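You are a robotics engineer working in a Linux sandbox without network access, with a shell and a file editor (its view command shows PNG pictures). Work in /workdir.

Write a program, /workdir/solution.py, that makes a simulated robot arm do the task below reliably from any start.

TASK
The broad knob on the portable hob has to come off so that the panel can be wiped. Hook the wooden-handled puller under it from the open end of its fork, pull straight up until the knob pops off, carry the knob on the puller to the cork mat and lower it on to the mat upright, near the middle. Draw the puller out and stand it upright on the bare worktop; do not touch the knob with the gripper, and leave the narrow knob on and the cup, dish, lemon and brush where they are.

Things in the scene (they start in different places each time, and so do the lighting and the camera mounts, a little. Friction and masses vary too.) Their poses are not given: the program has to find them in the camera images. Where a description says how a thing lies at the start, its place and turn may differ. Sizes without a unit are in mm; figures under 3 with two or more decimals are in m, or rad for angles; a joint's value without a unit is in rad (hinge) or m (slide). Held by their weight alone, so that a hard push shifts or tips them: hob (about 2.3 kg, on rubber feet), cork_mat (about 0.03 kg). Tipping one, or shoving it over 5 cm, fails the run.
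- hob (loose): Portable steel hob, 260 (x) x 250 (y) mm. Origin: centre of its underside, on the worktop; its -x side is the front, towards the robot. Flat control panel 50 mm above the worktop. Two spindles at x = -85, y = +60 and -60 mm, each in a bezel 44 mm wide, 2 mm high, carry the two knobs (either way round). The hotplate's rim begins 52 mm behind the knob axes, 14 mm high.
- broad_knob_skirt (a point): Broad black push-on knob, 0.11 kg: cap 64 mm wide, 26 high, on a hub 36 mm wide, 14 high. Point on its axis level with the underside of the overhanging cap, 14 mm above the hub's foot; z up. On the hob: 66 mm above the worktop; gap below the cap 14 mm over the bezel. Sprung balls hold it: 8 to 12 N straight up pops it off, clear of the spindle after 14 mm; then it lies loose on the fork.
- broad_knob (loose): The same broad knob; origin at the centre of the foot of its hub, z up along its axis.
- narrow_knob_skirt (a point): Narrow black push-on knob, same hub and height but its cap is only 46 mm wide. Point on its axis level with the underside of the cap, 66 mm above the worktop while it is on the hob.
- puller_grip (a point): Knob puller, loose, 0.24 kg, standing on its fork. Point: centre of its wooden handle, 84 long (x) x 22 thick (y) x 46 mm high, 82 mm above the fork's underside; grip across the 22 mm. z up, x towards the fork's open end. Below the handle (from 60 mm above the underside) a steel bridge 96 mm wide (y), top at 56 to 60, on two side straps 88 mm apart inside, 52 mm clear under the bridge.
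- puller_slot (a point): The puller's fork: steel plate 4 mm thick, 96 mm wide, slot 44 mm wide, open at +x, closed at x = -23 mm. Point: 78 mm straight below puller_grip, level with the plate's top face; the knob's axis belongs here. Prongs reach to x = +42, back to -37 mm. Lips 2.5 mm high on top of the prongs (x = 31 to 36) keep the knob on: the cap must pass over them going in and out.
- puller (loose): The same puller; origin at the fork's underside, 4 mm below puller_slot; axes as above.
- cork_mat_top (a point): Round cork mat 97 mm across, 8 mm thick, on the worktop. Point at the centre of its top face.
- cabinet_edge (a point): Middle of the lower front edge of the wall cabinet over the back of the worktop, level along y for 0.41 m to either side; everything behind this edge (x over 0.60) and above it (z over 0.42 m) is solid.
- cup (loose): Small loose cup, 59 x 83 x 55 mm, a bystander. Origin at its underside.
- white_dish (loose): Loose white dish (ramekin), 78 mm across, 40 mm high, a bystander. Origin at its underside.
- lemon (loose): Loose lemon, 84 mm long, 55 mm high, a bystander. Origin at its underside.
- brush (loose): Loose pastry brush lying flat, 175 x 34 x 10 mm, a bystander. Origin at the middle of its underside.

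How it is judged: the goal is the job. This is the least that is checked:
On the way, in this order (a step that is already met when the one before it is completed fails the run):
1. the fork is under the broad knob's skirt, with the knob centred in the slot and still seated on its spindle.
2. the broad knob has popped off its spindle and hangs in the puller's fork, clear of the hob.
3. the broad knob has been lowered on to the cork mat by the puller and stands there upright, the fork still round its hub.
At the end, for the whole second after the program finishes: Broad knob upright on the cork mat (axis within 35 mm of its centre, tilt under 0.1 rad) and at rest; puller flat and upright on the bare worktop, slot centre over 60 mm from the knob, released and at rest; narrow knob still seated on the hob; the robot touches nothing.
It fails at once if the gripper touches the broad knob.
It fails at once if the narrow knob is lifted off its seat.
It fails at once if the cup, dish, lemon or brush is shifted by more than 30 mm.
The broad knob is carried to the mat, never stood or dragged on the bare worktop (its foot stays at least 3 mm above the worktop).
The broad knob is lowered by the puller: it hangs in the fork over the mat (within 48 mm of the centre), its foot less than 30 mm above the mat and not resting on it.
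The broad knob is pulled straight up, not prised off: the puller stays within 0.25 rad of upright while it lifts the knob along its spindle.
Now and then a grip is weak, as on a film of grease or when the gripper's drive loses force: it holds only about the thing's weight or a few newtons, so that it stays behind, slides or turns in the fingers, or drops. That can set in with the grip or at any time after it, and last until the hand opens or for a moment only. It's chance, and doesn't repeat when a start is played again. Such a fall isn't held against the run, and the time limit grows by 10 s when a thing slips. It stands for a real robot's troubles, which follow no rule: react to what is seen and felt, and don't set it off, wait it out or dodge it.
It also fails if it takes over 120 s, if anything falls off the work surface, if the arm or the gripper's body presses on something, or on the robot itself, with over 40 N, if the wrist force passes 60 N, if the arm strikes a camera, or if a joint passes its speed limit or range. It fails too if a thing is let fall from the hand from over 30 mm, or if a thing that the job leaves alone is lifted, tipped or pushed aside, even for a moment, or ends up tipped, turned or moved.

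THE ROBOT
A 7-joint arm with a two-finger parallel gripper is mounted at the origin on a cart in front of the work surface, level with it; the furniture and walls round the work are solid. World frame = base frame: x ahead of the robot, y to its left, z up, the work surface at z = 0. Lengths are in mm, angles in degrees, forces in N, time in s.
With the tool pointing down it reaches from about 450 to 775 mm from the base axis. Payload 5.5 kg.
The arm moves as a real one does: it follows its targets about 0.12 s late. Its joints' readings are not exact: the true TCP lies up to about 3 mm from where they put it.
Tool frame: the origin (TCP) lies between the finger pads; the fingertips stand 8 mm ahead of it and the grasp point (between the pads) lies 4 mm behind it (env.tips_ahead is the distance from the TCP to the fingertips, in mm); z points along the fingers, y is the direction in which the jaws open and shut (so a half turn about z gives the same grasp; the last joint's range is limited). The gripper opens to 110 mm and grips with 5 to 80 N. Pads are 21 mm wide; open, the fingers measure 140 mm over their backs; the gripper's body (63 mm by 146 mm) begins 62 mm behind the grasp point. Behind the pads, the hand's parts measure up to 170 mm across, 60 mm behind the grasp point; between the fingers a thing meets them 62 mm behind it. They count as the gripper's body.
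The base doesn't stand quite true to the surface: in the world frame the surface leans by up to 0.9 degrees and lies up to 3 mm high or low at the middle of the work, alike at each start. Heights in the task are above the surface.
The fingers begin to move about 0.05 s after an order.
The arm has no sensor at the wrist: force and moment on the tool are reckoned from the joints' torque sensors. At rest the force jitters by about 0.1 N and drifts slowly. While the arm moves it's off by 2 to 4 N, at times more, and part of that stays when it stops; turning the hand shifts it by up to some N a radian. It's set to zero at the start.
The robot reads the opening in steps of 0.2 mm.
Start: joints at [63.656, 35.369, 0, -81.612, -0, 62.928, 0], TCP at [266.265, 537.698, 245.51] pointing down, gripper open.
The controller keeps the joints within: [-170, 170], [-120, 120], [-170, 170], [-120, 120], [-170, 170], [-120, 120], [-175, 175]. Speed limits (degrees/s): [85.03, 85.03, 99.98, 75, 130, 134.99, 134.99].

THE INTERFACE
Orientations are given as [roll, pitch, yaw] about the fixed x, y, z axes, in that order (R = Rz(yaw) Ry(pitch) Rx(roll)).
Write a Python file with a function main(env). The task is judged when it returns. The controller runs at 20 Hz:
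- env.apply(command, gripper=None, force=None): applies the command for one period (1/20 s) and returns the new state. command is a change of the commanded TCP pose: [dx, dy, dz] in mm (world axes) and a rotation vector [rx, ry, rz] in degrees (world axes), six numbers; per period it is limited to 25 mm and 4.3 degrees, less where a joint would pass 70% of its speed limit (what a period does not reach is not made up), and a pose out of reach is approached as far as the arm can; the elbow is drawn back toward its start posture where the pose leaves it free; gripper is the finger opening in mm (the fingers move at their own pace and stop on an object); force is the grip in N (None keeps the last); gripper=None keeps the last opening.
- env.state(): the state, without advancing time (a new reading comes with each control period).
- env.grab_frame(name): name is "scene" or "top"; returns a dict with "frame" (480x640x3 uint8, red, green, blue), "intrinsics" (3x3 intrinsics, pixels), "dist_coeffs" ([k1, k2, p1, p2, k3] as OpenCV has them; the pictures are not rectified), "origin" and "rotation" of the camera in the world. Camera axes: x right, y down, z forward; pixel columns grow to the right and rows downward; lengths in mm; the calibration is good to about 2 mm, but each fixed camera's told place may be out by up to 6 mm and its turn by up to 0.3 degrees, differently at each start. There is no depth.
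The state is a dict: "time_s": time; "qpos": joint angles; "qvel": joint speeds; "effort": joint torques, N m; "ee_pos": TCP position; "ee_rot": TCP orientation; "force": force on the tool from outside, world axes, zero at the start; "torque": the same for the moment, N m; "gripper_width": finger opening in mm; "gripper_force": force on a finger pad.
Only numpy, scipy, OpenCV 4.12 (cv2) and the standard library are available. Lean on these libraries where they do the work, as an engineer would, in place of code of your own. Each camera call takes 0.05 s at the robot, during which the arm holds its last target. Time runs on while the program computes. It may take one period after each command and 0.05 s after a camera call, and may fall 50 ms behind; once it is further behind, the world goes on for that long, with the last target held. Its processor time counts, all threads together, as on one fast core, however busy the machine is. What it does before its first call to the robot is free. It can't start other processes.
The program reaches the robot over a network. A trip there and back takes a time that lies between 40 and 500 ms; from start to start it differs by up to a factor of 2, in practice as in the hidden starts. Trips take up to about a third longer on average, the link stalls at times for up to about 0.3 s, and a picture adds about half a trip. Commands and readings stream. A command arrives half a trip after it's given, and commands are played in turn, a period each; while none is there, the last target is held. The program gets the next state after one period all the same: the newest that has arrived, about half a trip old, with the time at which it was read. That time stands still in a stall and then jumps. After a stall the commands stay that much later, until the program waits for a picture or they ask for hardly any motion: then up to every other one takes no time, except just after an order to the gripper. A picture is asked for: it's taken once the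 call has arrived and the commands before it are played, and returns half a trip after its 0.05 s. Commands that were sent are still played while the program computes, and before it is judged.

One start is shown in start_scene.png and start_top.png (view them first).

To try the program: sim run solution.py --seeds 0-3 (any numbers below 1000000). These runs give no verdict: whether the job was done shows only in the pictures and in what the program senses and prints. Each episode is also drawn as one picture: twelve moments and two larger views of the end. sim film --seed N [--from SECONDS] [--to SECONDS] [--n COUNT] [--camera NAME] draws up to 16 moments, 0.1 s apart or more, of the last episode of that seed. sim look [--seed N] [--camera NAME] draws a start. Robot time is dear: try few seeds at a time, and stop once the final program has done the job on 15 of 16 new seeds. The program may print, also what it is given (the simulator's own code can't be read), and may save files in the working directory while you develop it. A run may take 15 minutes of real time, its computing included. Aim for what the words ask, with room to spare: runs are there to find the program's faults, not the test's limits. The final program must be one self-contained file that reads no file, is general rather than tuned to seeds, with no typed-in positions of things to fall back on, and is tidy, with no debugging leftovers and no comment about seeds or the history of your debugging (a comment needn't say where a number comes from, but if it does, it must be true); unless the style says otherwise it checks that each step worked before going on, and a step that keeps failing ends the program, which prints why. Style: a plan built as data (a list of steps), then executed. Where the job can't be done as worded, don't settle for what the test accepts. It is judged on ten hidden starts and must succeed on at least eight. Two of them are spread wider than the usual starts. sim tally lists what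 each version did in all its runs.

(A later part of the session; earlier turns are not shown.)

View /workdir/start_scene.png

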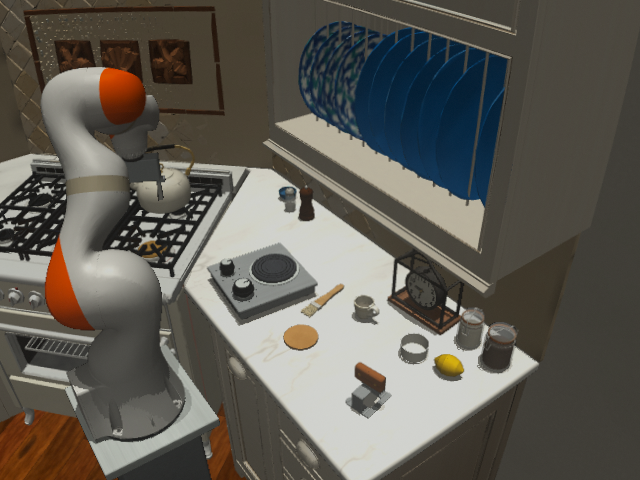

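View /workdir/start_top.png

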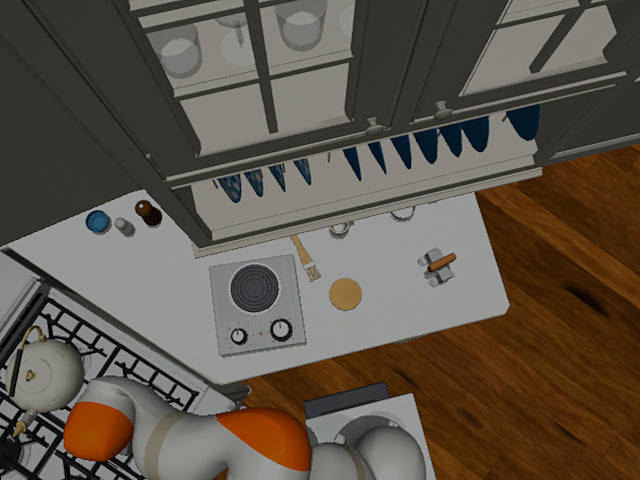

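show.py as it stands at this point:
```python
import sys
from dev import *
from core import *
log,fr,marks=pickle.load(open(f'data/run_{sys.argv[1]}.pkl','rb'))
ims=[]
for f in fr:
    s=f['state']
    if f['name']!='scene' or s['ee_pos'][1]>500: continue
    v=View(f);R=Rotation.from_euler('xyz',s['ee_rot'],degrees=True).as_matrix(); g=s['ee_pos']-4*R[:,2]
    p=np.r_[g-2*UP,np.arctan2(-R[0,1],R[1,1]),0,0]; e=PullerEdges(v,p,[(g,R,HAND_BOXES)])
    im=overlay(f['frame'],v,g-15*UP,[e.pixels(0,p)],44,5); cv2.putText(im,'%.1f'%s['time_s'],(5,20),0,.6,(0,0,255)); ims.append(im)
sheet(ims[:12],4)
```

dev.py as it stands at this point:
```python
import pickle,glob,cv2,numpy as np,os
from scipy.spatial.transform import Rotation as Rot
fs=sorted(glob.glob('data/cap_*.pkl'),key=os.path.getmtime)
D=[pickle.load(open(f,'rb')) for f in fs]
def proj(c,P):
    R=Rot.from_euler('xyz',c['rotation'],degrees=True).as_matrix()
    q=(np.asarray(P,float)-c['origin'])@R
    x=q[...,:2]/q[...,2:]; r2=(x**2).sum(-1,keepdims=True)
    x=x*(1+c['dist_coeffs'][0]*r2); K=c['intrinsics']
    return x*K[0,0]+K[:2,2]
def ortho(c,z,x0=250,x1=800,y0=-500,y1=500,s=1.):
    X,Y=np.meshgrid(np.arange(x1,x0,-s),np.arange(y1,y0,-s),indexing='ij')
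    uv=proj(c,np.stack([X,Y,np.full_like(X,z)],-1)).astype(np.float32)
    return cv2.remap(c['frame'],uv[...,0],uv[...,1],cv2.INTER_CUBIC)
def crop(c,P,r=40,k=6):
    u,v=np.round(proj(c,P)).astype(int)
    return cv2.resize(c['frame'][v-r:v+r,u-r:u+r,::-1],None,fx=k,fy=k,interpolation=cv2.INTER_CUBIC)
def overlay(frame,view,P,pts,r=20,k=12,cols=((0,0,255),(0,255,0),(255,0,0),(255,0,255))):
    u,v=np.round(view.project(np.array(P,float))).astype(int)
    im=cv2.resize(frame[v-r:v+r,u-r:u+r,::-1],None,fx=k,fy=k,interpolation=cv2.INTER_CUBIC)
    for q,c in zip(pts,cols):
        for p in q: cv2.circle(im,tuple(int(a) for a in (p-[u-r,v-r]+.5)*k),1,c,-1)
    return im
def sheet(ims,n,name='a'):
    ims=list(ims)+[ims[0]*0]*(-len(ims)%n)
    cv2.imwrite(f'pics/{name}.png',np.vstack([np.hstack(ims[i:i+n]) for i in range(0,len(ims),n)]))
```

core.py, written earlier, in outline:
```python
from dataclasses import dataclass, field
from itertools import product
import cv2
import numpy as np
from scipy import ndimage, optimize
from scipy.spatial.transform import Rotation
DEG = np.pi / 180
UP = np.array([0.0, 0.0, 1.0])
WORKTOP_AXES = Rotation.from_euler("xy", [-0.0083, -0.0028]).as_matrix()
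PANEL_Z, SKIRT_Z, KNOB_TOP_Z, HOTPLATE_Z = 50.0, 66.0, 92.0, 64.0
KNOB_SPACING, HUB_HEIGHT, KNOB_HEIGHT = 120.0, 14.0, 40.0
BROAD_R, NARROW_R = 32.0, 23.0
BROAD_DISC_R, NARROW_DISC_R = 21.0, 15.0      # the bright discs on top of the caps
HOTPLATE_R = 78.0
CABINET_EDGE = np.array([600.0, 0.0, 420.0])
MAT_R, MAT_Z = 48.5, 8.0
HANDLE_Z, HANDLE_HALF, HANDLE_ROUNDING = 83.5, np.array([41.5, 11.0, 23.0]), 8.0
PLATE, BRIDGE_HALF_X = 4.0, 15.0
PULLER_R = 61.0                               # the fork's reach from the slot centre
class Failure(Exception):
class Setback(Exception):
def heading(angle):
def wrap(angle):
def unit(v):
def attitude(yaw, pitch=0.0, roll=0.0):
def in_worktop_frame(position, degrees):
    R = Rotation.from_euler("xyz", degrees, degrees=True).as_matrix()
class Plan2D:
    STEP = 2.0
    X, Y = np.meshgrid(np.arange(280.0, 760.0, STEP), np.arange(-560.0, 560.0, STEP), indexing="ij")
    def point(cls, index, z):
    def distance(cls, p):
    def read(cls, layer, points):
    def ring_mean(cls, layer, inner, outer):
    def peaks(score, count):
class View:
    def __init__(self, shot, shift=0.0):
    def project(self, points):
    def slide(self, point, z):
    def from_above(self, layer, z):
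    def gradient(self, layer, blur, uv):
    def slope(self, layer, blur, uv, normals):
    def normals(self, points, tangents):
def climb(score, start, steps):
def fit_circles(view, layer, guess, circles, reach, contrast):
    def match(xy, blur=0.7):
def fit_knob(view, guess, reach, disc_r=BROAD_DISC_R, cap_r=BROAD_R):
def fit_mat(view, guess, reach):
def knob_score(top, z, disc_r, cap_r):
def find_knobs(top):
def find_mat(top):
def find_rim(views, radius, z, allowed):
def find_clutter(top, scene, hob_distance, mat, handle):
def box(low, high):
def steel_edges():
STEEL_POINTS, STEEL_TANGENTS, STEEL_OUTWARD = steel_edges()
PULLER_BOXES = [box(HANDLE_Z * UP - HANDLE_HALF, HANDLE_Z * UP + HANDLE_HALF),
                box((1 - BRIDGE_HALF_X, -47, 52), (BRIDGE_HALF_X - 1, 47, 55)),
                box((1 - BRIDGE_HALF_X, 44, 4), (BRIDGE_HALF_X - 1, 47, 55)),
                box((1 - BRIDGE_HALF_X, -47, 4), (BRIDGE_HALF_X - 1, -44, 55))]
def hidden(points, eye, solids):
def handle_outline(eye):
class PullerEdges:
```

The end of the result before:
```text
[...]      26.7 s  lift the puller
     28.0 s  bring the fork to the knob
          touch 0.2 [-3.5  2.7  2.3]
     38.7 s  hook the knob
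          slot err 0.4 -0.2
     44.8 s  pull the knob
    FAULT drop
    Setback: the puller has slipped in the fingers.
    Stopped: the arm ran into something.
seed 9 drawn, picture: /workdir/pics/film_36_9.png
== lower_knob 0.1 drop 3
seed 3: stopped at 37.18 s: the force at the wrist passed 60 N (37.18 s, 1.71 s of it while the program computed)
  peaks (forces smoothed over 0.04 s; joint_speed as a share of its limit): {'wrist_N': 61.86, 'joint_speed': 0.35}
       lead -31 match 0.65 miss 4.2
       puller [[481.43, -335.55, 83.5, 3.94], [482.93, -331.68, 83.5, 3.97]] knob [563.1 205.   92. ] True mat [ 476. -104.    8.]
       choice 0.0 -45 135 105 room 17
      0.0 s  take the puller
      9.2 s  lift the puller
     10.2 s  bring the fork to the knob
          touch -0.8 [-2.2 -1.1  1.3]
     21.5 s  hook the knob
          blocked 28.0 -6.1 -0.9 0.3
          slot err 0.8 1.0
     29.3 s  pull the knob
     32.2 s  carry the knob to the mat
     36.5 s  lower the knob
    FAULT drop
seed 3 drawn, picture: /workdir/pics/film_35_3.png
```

```bash
cd /workdir; grep look f_hook_knob_drive_6.txt | head -3; grep 'look\|held' f_hook_knob_weak_2.txt | head -8;  grep look f_draw_out_drop_10.txt; grep look f_pull_knob_drop_9.txt | tail -2; ls -lt data | head -8; cat > lg.py <<'E'
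import pickle,numpy as np,sys
np.set_printoptions(suppress=True,precision=1,linewidth=150)
log,fr,m=pickle.load(open(f'/workdir/data/run_{sys.argv[1]}.pkl','rb'))
for s in [s for s in log if float(sys.argv[2])<s['time_s']<float(sys.argv[3])][::int(sys.argv[4])]: print(round(s['time_s'],2),s['ee_pos'],round(s['gripper_width'],1),round(s['gripper_force'],1),s['force'],s['torque'],s['k'] or '')
E
echo s2; python3 lg.py 2770_1147 13.8 15.8 1; echo s9; python3 lg.py 2650_1158 49 53 3;  echo s10; python3 lg.py 2800_1169 33 40 6;
```

```bash
cd /workdir; sim film --seed 3 --from 23 --to 28 --n 6; python3 show.py 2752_1019
```

```text
          look [-0.5  1.6] allowed 16.0 offset [-0. -0. -2.]
          look [ -1.5 -16.9] allowed 4.5 offset [ 0.9  2.  -2. ]
          look [-0.9  1.5] allowed 16.0 offset [-0. -0. -2.]
          held 28 0.65 pitch 1.5 gain 1.2 97
          look [-3.6  1.8] allowed 16.0 offset [-0. -0. -2.]
          held 28 0.66 pitch 1.0 gain 0.6 95
          look [-0.6 -0.6] allowed 4.5 offset [-1.1  4.3 -2. ]
          held 26 0.66 pitch 1.5 gain 1.0 99
          look [ 2.1 -1.2] allowed 13.8 offset [-2.1  4.  -2. ]
          held 26 0.67 pitch 5.0 gain 1.3 75
          look [ 0.1 -0.4] allowed 4.6 offset [ 1.   5.5 -5.5]
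          look [-3.7  1.2] allowed 16.0 offset [-0. -0. -2.]
          look [-0.2 -0.2] allowed 4.5 offset [-1.6  3.7 -2. ]
          look [-0.1  2.9] allowed 10.1 offset [-1.9  3.6 -2. ]
          look [ 0.2 -0.2] allowed 4.5 offset [ 0.   8.4 -2. ]
          look [-0.2  0.3] allowed 5.1 offset [ 0.1  8.1 -2. ]
          look [ 0.4 -0.2] allowed 4.5 offset [ 0.2  8.6 -2. ]
          look [ 1.5 -2.8] allowed 10.1 offset [ 0.4  8.1 -2. ]
          look [ 0.1 -0.4] allowed 4.5 offset [-1.   3.6 -1.7]
          look [-0.5  0. ] allowed 5.1 offset [-0.3 10.5 -2.2]
          look [ -0.7 -29.7] allowed 4.5 offset [-0.7 10.8 -2.2]
total 200196
-rw-r--r-- 1 agent agent 10677534 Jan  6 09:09 run_2650_1158.pkl
-rw-r--r-- 1 agent agent  7762456 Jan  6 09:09 run_2923_1143.pkl
-rw-r--r-- 1 agent agent 20206375 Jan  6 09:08 run_2752_1019.pkl
-rw-r--r-- 1 agent agent 17230483 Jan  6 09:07 run_2770_1147.pkl
-rw-r--r-- 1 agent agent 16270524 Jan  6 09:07 run_2929_1202.pkl
-rw-r--r-- 1 agent agent 11570724 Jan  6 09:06 run_2800_1169.pkl
-rw-r--r-- 1 agent agent 17253283 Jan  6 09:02 run_2662_1270.pkl
s2
13.84 [426.5 151.4 186.1] 21.8 70.0 [ 0.8 -2.3 -3.1] [-0.4  0.1  0.1] 
13.89 [426.2 152.3 185.9] 21.8 70.0 [ 0.3 -1.1 -2.1] [-0.4  0.1  0.1] 
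13.94 [426.  152.9 184.8] 21.8 70.0 [ 0.5 -0.8 -2.2] [-0.4  0.1  0.1] 
13.99 [425.9 153.1 182.8] 21.8 70.0 [-0.  0. -3.] [-0.5 -0.   0. ] 
14.04 [425.9 153.1 180.2] 21.8 70.0 [ 0.   0.2 -3.1] [-0.5  0.   0. ] 
14.09 [425.9 153.1 177.4] 21.8 70.0 [ 0.9 -0.4 -2.4] [-0.5  0.1  0. ] 
14.14 [425.9 153.1 174.5] 21.8 70.0 [ 1.2 -0.  -1.6] [-0.5  0.2  0. ] 
14.19 [425.9 153.1 171.5] 21.8 70.0 [ 0.8 -0.6 -2.2] [-0.5  0.1  0. ] 
14.24 [425.9 153.1 168.5] 21.8 70.0 [ 0.5 -0.  -3.1] [-0.5  0.1  0. ] 
14.29 [425.9 153.1 165.5] 21.8 70.0 [-0.4  0.3 -3.1] [-0.5  0.  -0. ] 
14.34 [425.9 153.  162.5] 21.8 70.0 [ 0.4  0.6 -3. ] [-0.5  0.1 -0. ] 
14.39 [425.9 153.  159.5] 21.8 70.0 [ 0.5 -0.1 -1.3] [-0.5  0.2 -0. ] 
14.44 [425.9 153.  156.5] 21.8 70.0 [ 0.1 -0.  -2.3] [-0.5  0.1  0. ] 
14.49 [425.9 153.  153.5] 21.8 70.0 [ 1.2 -0.6 -2.4] [-0.5  0.1  0. ] 
14.54 [425.9 152.9 150.5] 21.8 70.0 [-0.1 -0.3 -2.7] [-0.5  0.1  0. ] 
14.59 [425.9 152.9 147.5] 21.8 70.0 [ 0.6  1.2 -1.9] [-0.6  0.2 -0.1] 
14.64 [425.9 152.9 144.5] 21.8 70.0 [ 1.4  0.1 -2.4] [-0.5  0.2  0. ] 
14.69 [425.9 152.9 141.5] 21.8 70.0 [ 0.7 -0.7 -3.3] [-0.5  0.   0.1] 
14.74 [425.9 152.8 138.7] 21.8 70.0 [ 0.6 -0.1 -4.1] [-0.5  0.   0. ] 
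14.79 [425.9 152.8 136.6] 21.8 70.0 [-0.6 -0.3 -4.5] [-0.6  0.   0. ] 
14.84 [425.9 152.8 135.4] 21.8 70.0 [-0.5 -0.7 -4. ] [-0.5  0.   0.1] 
14.89 [425.9 152.8 134.9] 21.8 70.0 [-0.2 -0.3 -3.1] [-0.5  0.1  0. ] 
14.94 [425.9 152.8 134.7] 21.8 70.0 [ 0.  -0.3 -3.1] [-0.5  0.1  0. ] 
14.99 [425.9 152.8 134.6] 21.8 70.0 [-0.2 -0.2 -2.8] [-0.5  0.1  0. ] 
15.04 [425.9 152.8 134.6] 21.8 70.0 [-0.3 -0.1 -2.7] [-0.5  0.1  0. ] 
15.09 [425.9 152.8 134.5] 21.8 70.0 [-0.6  0.1 -2.8] [-0.5  0.1 -0. ] 
15.14 [425.9 152.8 134.5] 21.8 70.0 [-0.2  0.1 -2.7] [-0.5  0.1  0. ] 
15.19 [425.9 152.8 134.5] 21.8 70.0 [-0.5 -0.1 -2.8] [-0.5  0.1  0. ] 
15.24 [426.  152.8 134.5] 21.8 70.0 [-0.2  0.  -2.6] [-0.5  0.1  0. ] 
15.29 [426.  152.8 134.4] 21.8 70.0 [-0.3 -0.  -2.7] [-0.5  0.1 -0. ] 
15.34 [426.  152.8 134.2] 21.8 70.0 [-0.   0.3 -2.7] [-0.5  0.1 -0. ] 
15.39 [426.  152.8 133.9] 21.8 70.0 [ 0.2  0.2 -2.3] [-0.5  0.1 -0. ] 
15.44 [426.  152.8 133.8] 21.8 70.0 [ 0.4  0.4 -2.2] [-0.5  0.1 -0. ] 
15.49 [426.  152.8 133.7] 21.8 70.0 [-0.2  0.3  0.6] [-0.5  0.1 -0. ] 
15.54 [426.  152.8 133.6] 21.8 70.0 [-0.4  0.3  0.9] [-0.4  0.1 -0. ] 
15.59 [426.  152.8 133.6] 21.8 70.0 [-0.5  0.4  1.4] [-0.4  0.1 -0. ] 
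15.64 [426.  152.8 133.6] 21.8 70.0 [-0.8  0.3  2.9] [-0.4  0.1 -0. ] 
15.69 [426.  152.8 133.5] 21.8 70.0 [-1.2  0.1  6. ] [-0.2  0.1  0. ] 
15.74 [426.1 152.9 133.5] 21.8 70.0 [-2.2 -0.1 10.9] [-0.   0.2  0.1] 
15.79 [426.2 152.9 133.4] 21.8 70.0 [-3.6 -0.1 17. ] [0.2 0.2 0.1] 
s9
49.04 [565.2 339.7 167.5] 0.5 19.0 [-3.4 20.7 34.4] [ 2.7 -1.7  1. ] 
49.19 [565.2 339.7 167.5] 0.5 19.0 [-3.4 20.6 34.5] [ 2.8 -1.6  1. ] 
49.34 [565.2 339.7 167.5] 0.5 19.0 [-3.7 20.6 34.7] [ 2.8 -1.6  1. ] 
49.49 [565.2 339.7 167.5] 0.5 19.0 [-3.3 20.6 34.5] [ 2.7 -1.7  1. ] 
49.64 [565.2 339.7 167.5] 0.5 19.0 [-3.2 20.5 34.6] [ 2.8 -1.7  1. ] 
49.79 [565.2 339.7 167.5] 0.5 19.0 [-3.3 20.5 34.6] [ 2.7 -1.6  1. ] 
49.94 [565.2 339.7 167.5] 0.5 19.0 [-3.2 20.5 34.7] [ 2.7 -1.7  1. ] 
50.09 [565.2 339.7 167.5] 0.5 19.0 [-3.4 20.3 34.6] [ 2.8 -1.7  1. ] 
50.24 [565.2 339.7 167.5] 0.5 19.0 [-3.6 20.4 34.4] [ 2.7 -1.7  1. ] 
50.39 [565.2 339.7 167.5] 0.5 19.0 [-3.3 20.4 34.6] [ 2.7 -1.6  1. ] 
50.54 [565.2 339.7 167.5] 0.5 19.0 [-3.6 20.5 34.6] [ 2.7 -1.6  1. ] 
50.69 [565.2 339.7 167.5] 0.5 19.0 [-3.4 20.5 34.5] [ 2.7 -1.7  1. ] 
50.84 [565.2 339.7 167.5] 0.5 19.0 [-3.6 20.7 34.7] [ 2.7 -1.7  1. ] 
50.99 [565.  339.5 170.1] 12.3 18.0 [-4.  19.5 30.6] [ 2.3 -1.5  0.9] 
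51.14 [564.4 338.1 179.1] 65.3 2.0 [-5.   3.4  2. ] [-0.   0.4  0.1] 
51.29 [562.1 337.2 181. ] 69.7 0.0 [-1.6  1.9 -2.3] [-0.1  0.3  0. ] 
51.44 [552.6 336.7 181.1] 69.9 0.0 [-6.3  4.1 -0.8] [ 0.   0.6 -0.1] 
51.59 [557.4 337.2 181.1] 69.9 0.0 [-4.5  3.1 -0.7] [0.  0.4 0.1] 
51.74 [563.2 337.2 180.9] 69.9 0.0 [-4.1  2.8 -0.7] [-0.1  0.3  0.1] 
51.89 [564.  337.4 174.3] 69.9 0.0 [-3.7  3.7 -0.9] [-0.   0.4  0. ] 
52.04 [563.9 337.2 166.2] 69.9 0.0 [-3.1  2.6 -0.4] [0.1 0.5 0. ] 
52.19 [563.9 337.2 163.8] 69.9 0.0 [-3.2  2.7 -1. ] [0.  0.4 0.1] 
52.34 [564.  337.2 163.1] 69.9 0.0 [-3.4  2.5 -0.3] [0.  0.5 0.1] 
s10
33.03 [ 505.4 -142.5  119.5] 21.8 69.5 [-0.9  0.6 -1.9] [0.  0.  0.2] 
33.33 [ 505.5 -142.5  109. ] 21.8 69.5 [-1.6  1.1 -1.8] [ 0.  -0.   0.3] 
33.63 [ 505.5 -142.6   97.2] 21.8 69.5 [ 1.5  0.7 -2.5] [-0.1  0.3 -0.2] 
33.93 [ 505.6 -142.6   96.7] 21.8 69.5 [ 1.5  0.5 -2.3] [-0.1  0.3 -0.3] 
34.23 [ 505.6 -142.7   96.5] 21.8 69.5 [ 1.4  0.1 -2.1] [-0.   0.3 -0.2] 
34.53 [ 505.6 -142.6   96.1] 21.8 69.5 [ 1.5 -0.6 -2.2] [ 0.   0.3 -0.3] 
34.83 [ 505.6 -142.6   95.9] 21.8 69.5 [ 1.6 -0.3 -1.9] [ 0.   0.3 -0.3] 
35.13 [ 505.6 -142.7   95.5] 21.8 69.5 [ 1.2 -0.2 -1.4] [ 0.1  0.2 -0.2] 
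35.43 [ 505.6 -142.7   95.3] 21.8 69.5 [ 0.8 -0.3 -1.2] [ 0.1  0.2 -0.1] 
35.73 [ 505.6 -142.7   94.9] 21.8 69.5 [ 1.3 -0.3 -1.2] [ 0.1  0.2 -0.2] 
36.03 [ 505.6 -142.7   94.7] 21.8 69.5 [ 1.2 -0.2 -1.1] [ 0.1  0.2 -0.2] 
36.33 [ 505.6 -142.7   94.3] 21.8 69.5 [ 0.7  0.1 -0.3] [ 0.2  0.2 -0.2] 
36.63 [ 505.6 -142.7   94.1] 21.8 69.5 [ 0.6 -0.1 -0.2] [ 0.3  0.1 -0.1] 
36.93 [ 505.6 -142.7   93.7] 21.8 69.5 [ 0.7 -0.2  0.1] [ 0.3  0.2 -0.1] 
37.23 [ 505.6 -142.7   93.4] 21.8 69.5 [0.4 0.1 0.2] [ 0.4  0.1 -0.1] 
37.53 [ 505.6 -142.7   93.1] 21.8 69.5 [0.3 0.4 0.1] [ 0.3  0.1 -0.1] 
37.83 [ 505.6 -142.7   92.6] 21.8 69.5 [-0.   0.7 -0.4] [0.2 0.1 0. ] 
38.13 [ 505.6 -142.7   92.3] 21.8 69.5 [-0.2  1.1 -0.7] [0.1 0.  0.1] 
38.43 [ 505.6 -142.7   91.9] 21.8 69.5 [-0.2  0.8 -1.1] [0.1 0.1 0.1] 
38.73 [ 505.6 -142.7   91.6] 21.8 69.5 [-0.3  0.5 -1.4] [0.  0.1 0.1] 
39.03 [ 505.6 -142.7   91.2] 21.8 69.5 [ 0.   0.8 -1.7] [-0.   0.1  0. ] 
39.33 [ 505.6 -142.7   90.9] 21.8 69.5 [-0.7  0.9 -1. ] [0.  0.  0.2] 
39.63 [ 505.6 -142.7   90.5] 21.8 69.5 [-1.   1.2 -1.1] [-0.   0.   0.2] 
39.93 [ 505.6 -142.7   90.4] 21.8 69.5 [-4.7  2.4 11.9] [0.2 0.5 0.2]
```

```text
picture: /workdir/pics/part_0_3.png
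```

```bash
cd /workdir; python3 lg.py 2923_1143 23 28.5 2; python3 show.py 2923_1143
```

View /workdir/pics/a.png

```text
23.03 [617.1 158.  136.5] 21.8 69.9 [ 0.1 -1.4 -5. ] [ 1.1  1.1 -0.1] 
23.13 [616.  159.1 136.5] 21.8 69.9 [-0.7 -0.7 -5.2] [ 1.1  1.1 -0.1] 
23.23 [614.9 160.3 136.5] 21.8 69.9 [-0.   0.1 -5. ] [ 1.2  1.1 -0. ] 
23.33 [613.7 161.4 136.5] 21.8 69.9 [ 0.4 -1.1 -5.1] [ 1.1  1.1 -0. ] 
23.43 [612.6 162.6 136.5] 21.8 69.9 [-0.5 -1.4 -6.1] [ 1.2  1.2 -0.1] 
23.53 [611.5 163.7 136.5] 21.8 69.9 [-0.8 -0.8 -6.2] [ 1.2  1.2 -0.1] 
23.63 [610.4 164.8 136.5] 21.8 69.9 [-0.2 -1.  -5.6] [ 1.2  1.1 -0. ] 
23.73 [609.2 165.9 136.4] 21.8 69.9 [-0.9  0.  -4.9] [ 1.2  1.1 -0.1] 
23.83 [608.1 167.1 136.4] 21.8 69.9 [-1.6 -0.3 -4.2] [ 1.1  1.1 -0.1] 
23.93 [607.  168.2 136.4] 21.8 69.9 [-1.3 -0.6 -4.5] [ 1.1  1.1 -0.1] 
24.03 [605.8 169.3 136.4] 21.8 69.9 [-1.1 -0.9 -4.5] [ 1.1  1.1 -0.1] 
24.13 [604.7 170.5 136.4] 21.8 69.9 [-0.9 -0.4 -5.4] [ 1.2  1.1 -0.1] 
24.23 [603.6 171.6 136.4] 21.8 69.9 [-2.2 -0.5 -4.8] [ 1.1  1.1 -0.2] 
24.33 [602.4 172.7 136.4] 21.8 69.9 [-2.2  0.4 -4.8] [ 1.2  1.1 -0.1] 
24.43 [601.3 173.8 136.4] 21.8 69.9 [-1.6 -0.3 -4.9] [ 1.1  1.1 -0.1] 
24.53 [600.2 175.  136.3] 21.8 69.9 [-0.9 -1.2 -5.1] [ 1.1  1.1 -0.1] 
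24.63 [599.  176.1 136.3] 21.8 69.9 [-1.1 -1.  -5.2] [ 1.1  1.1 -0.1] 
24.73 [597.9 177.3 136.3] 21.8 69.9 [-1.5 -1.2 -5.4] [ 1.2  1.2 -0.2] 
24.83 [596.8 178.4 136.3] 21.8 69.9 [-1.5 -1.1 -5.8] [ 1.2  1.2 -0.1] 
24.93 [595.6 179.5 136.3] 21.8 69.9 [-1.4 -0.8 -5.9] [ 1.2  1.2 -0.1] 
25.03 [594.5 180.6 136.3] 21.8 69.9 [-1.4  0.5 -5.5] [ 1.2  1.2 -0.1] 
25.13 [593.4 181.8 136.3] 21.8 69.9 [-1.7  0.3 -5.2] [ 1.2  1.2 -0.1] 
25.23 [592.3 182.9 136.3] 21.8 69.9 [-1.4  0.3 -5.3] [ 1.2  1.1 -0.1] 
25.33 [591.1 184.  136.2] 21.8 69.9 [-1.1 -1.2 -4.8] [ 1.1  1.1 -0.1] 
25.43 [590.  185.2 136.2] 21.8 69.9 [-1.3 -0.9 -5.1] [ 1.2  1.1 -0.1] 
25.53 [588.9 186.3 136.2] 21.8 69.9 [-1.2 -1.1 -5.8] [ 1.1  1.1 -0.1] 
25.63 [587.7 187.4 136.2] 21.8 69.9 [-0.7 -2.  -5.6] [ 1.1  1.1 -0.1] 
25.73 [586.6 188.4 136.3] 21.8 69.9 [-0.2 -2.7 -4.6] [ 0.9  0.8 -0.2] 
25.83 [585.6 189.4 136.3] 21.8 69.9 [ 3.7 -4.6 -4.9] [ 0.4  0.2 -0. ] 
25.93 [584.4 190.8 136.2] 21.8 69.9 [-0.8 -1.1 -4.9] [ 1.2  1.1 -0.1] 
26.03 [583.2 192.  136.2] 21.8 69.9 [-1.  -1.  -5.6] [ 1.2  1.  -0.1] 
26.13 [582.7 192.6 136.1] 21.8 69.9 [-1.3  0.9 -5.9] [ 1.3  1.1 -0. ] 
26.23 [584.1 191.1 136.2] 21.8 69.9 [-2.1  0.3 -5.7] [ 1.2  1.2 -0.1] 
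26.33 [586.1 189.  136.2] 21.8 69.9 [-2.4  0.1 -5.7] [ 1.2  1.2 -0.1] 
26.43 [587.8 187.2 136.2] 21.8 69.9 [-1.1 -0.8 -4.9] [ 1.1  1.1 -0.1] 
26.53 [588.2 186.7 136.2] 21.8 69.9 [-1.2  0.4 -5.4] [ 1.2  1.1 -0.1] 
26.63 [588.3 186.6 136.2] 21.8 69.9 [-1.4  0.3 -5.2] [ 1.2  1.1 -0.1] 
26.73 [588.3 186.6 136.2] 21.8 69.9 [-1.7 -0.2 -5.3] [ 1.2  1.2 -0.1] 
26.83 [589.1 187.3 136.2] 21.8 69.9 [-2.3 -1.  -5.4] [ 1.   1.3 -0.3] 
26.93 [589.7 187.9 136.2] 21.8 69.9 [-3.6 -4.1 -4.7] [ 0.4  1.7 -0.6] 
27.03 [589.8 187.9 136.2] 21.8 69.9 [-3.9 -4.  -4.7] [ 0.4  1.7 -0.6] 
27.13 [589.9 187.9 136.2] 21.8 69.9 [-4.  -4.3 -4.6] [ 0.4  1.7 -0.6] 
27.23 [589.9 188.  136.2] 21.8 69.9 [-3.6 -4.5 -4.6] [ 0.4  1.7 -0.6] 
27.33 [589.3 188.5 136.2] 21.8 69.9 [-3.8 -5.  -5.3] [ 0.4  1.7 -0.6] 
27.43 [588.3 189.6 136.2] 21.8 69.9 [-4.4 -4.9 -6.1] [ 0.4  1.7 -0.7] 
27.53 [587.2 190.7 136.1] 21.8 69.9 [-4.8 -4.4 -5.7] [ 0.5  1.7 -0.6] 
27.63 [586.  191.8 136.1] 21.8 69.9 [-3.8 -5.2 -6.5] [ 0.5  1.7 -0.6] 
27.73 [584.9 193.  136.1] 21.8 69.9 [-3.1 -5.7 -6.2] [ 0.4  1.7 -0.6] 
27.83 [583.8 194.1 136.1] 21.8 69.9 [-3.7 -6.6 -5.8] [ 0.4  1.7 -0.7] 
27.93 [582.7 195.2 136.1] 21.8 69.9 [-3.6 -6.5 -4.7] [ 0.3  1.6 -0.7] 
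28.03 [581.5 196.4 136.1] 21.8 69.9 [-4.2 -5.8 -5.3] [ 0.4  1.7 -0.7] 
28.13 [580.4 197.5 136.1] 21.8 69.9 [-4.5 -5.2 -5.3] [ 0.4  1.7 -0.7] 
28.23 [579.3 198.6 136.1] 21.8 69.9 [-3.7 -6.1 -5.2] [ 0.3  1.6 -0.7] 
28.33 [578.1 199.8 136. ] 21.8 69.9 [-3.  -5.7 -5.3] [ 0.4  1.6 -0.7] 
28.43 [577.  200.9 136. ] 21.8 69.9 [-2.8 -4.9 -5.6] [ 0.4  1.7 -0.6]
```

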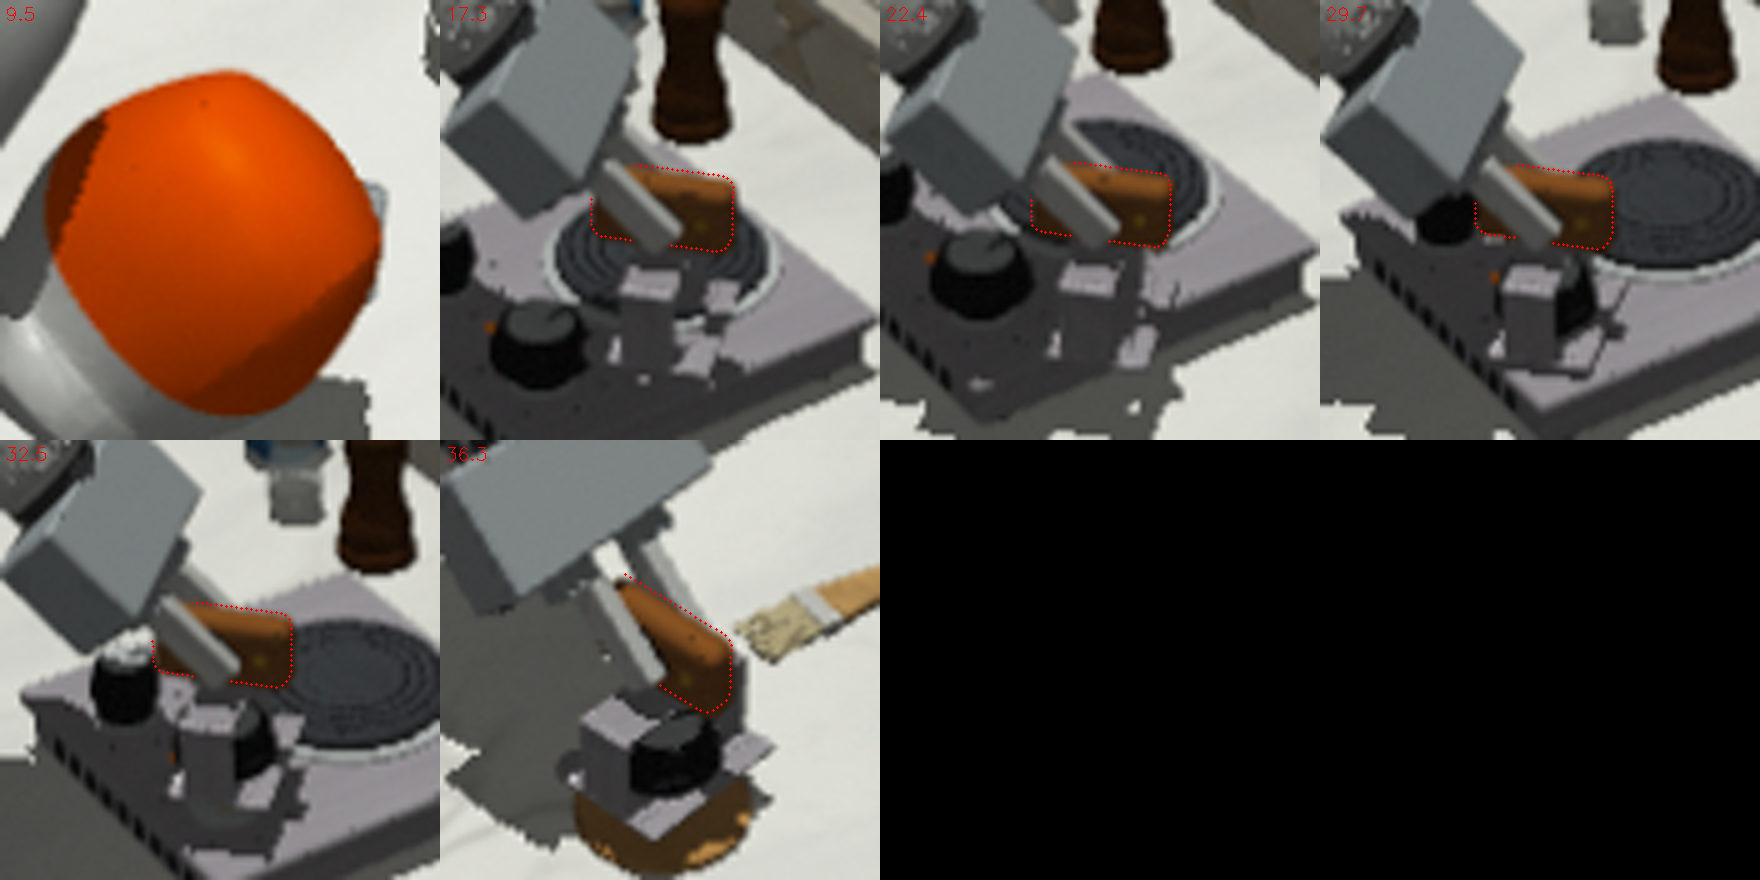

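```bash
cd /workdir; cat > t9.py <<'E'
from dev import *
import core
from core import *
core.DBG=0
np.set_printoptions(suppress=True,precision=1,linewidth=150)
for fn in sorted(glob.glob('data/run_*.pkl')):
    log,fr,m=pickle.load(open(fn,'rb'))
    top,sc=View(fr[0]),View(fr[1]); b,n=find_knobs(top); ax=across_sight(sc,b)
    bs=fit_knob(sc,b,26)[0]; ns=fit_knob(sc,n,26,15,23)[0]
    d1=fit_circles(sc,'grey',bs,[(21,0,1,110*DEG)],2,.25)[0]; d2=fit_circles(sc,'grey',bs,[(32,-26,-1,110*DEG)],2,.25)[0]
    out=[]
    for f in fr[2:]:
        s=f['state']
        if f['name']!='scene' or not 100<s['ee_pos'][1]<480 or not 120<s['ee_pos'][2]<140 or s['gripper_width']>30: continue
        v=View(f); p,R=in_worktop_frame(s['ee_pos'],s['ee_rot']); g=p-4*R[:,2]; yaw=np.arctan2(-R[0,1],R[1,1]); best=[]
        for t in (0,np.pi):
            q,mt=fit_handle(v,np.r_[g-2*UP,yaw+t,0,0],20,[(g,R,HAND_BOXES)]); e=PullerEdges(v,q,[(q[:3],R,HAND_BOXES)]); q,mt=fit_handle(v,q,2,[(q[:3],R,HAND_BOXES)])
            d,sc_=climb(lambda d:e.steel(q+np.r_[d@ax,0,0,0]),[0,0],[1,1]); best.append((sc_,d))
        out.append(max(best,key=lambda x:x[0])[1].round(1).tolist())
    print(fn[9:18],'b-n',ax@((bs-b)-(ns-n)),'disc',ax@(d1-bs),'skirt',ax@(d2-bs),round(yaw/DEG),'steel-wood',out[:3])
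E
python3 t9.py
```

```text
2650_1158 b-n [-0.6  0.6] disc [ 0.1 -0.4] skirt [-0.2  0.7] 172 steel-wood [[-1.0, -1.3], [0.6, -4.8]]
2662_1270 b-n [-0.1 -0.5] disc [-0.1 -0.2] skirt [0.2 0.5] -7 steel-wood [[0.2, 0.6], [0.4, 1.0]]
2674_1206 b-n [-0.8  0.2] disc [ 0.  -0.2] skirt [-0.1  0.1] -15 steel-wood [[-0.1, 0.0], [-1.1, -4.1]]
2683_1189 b-n [-0.9  0.2] disc [ 0.3 -0.8] skirt [-0.   0.9] 157 steel-wood [[-3.0, 1.4], [-1.3, 2.0]]
2752_1019 b-n [-0.1 -0.2] disc [ 0.  -0.3] skirt [-0.2  0.5] -15 steel-wood [[0.6, -3.3], [-0.5, -4.1]]
2770_1147 b-n [-0.4  0.4] disc [ 0.3 -0.4] skirt [-0.1  0.7] -97 steel-wood [[1.8, -1.6], [-1.4, -5.0], [-0.6, -4.4]]
2800_1169 b-n [ 0.1 -0.1] disc [ 0. -0.] skirt [-0.1  0.3] 0 steel-wood [[-0.9, 0.9], [-1.0, -5.0]]
2908_1220 b-n [0.1 0.2] disc [-0.  -0.3] skirt [0.  0.5] 23 steel-wood [[-0.0, 2.6]]
2910_1327 b-n [-0.  0.] disc [ 0.2 -0.2] skirt [-0.2  0.6] 98 steel-wood [[-0.3, 0.5], [-1.5, -0.5]]
2921_1309 b-n [-0.9  0.7] disc [ 0.1 -0. ] skirt [-0.1  0.2] 8 steel-wood [[-2.0, 0.3], [-0.4, -2.1]]
2923_1143 b-n [-0.2  1.3] disc [-0.2 -0.3] skirt [0.4 0.4] 135 steel-wood [[0.6, -3.3], [0.8, -0.5]]
2929_1202 b-n [1.4 0.9] disc [ 0.2 -0.2] skirt [-0.3  0.3] -15 steel-wood [[0.0, 0.9], [1.4, -2.5], [1.1, -2.7]]
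```

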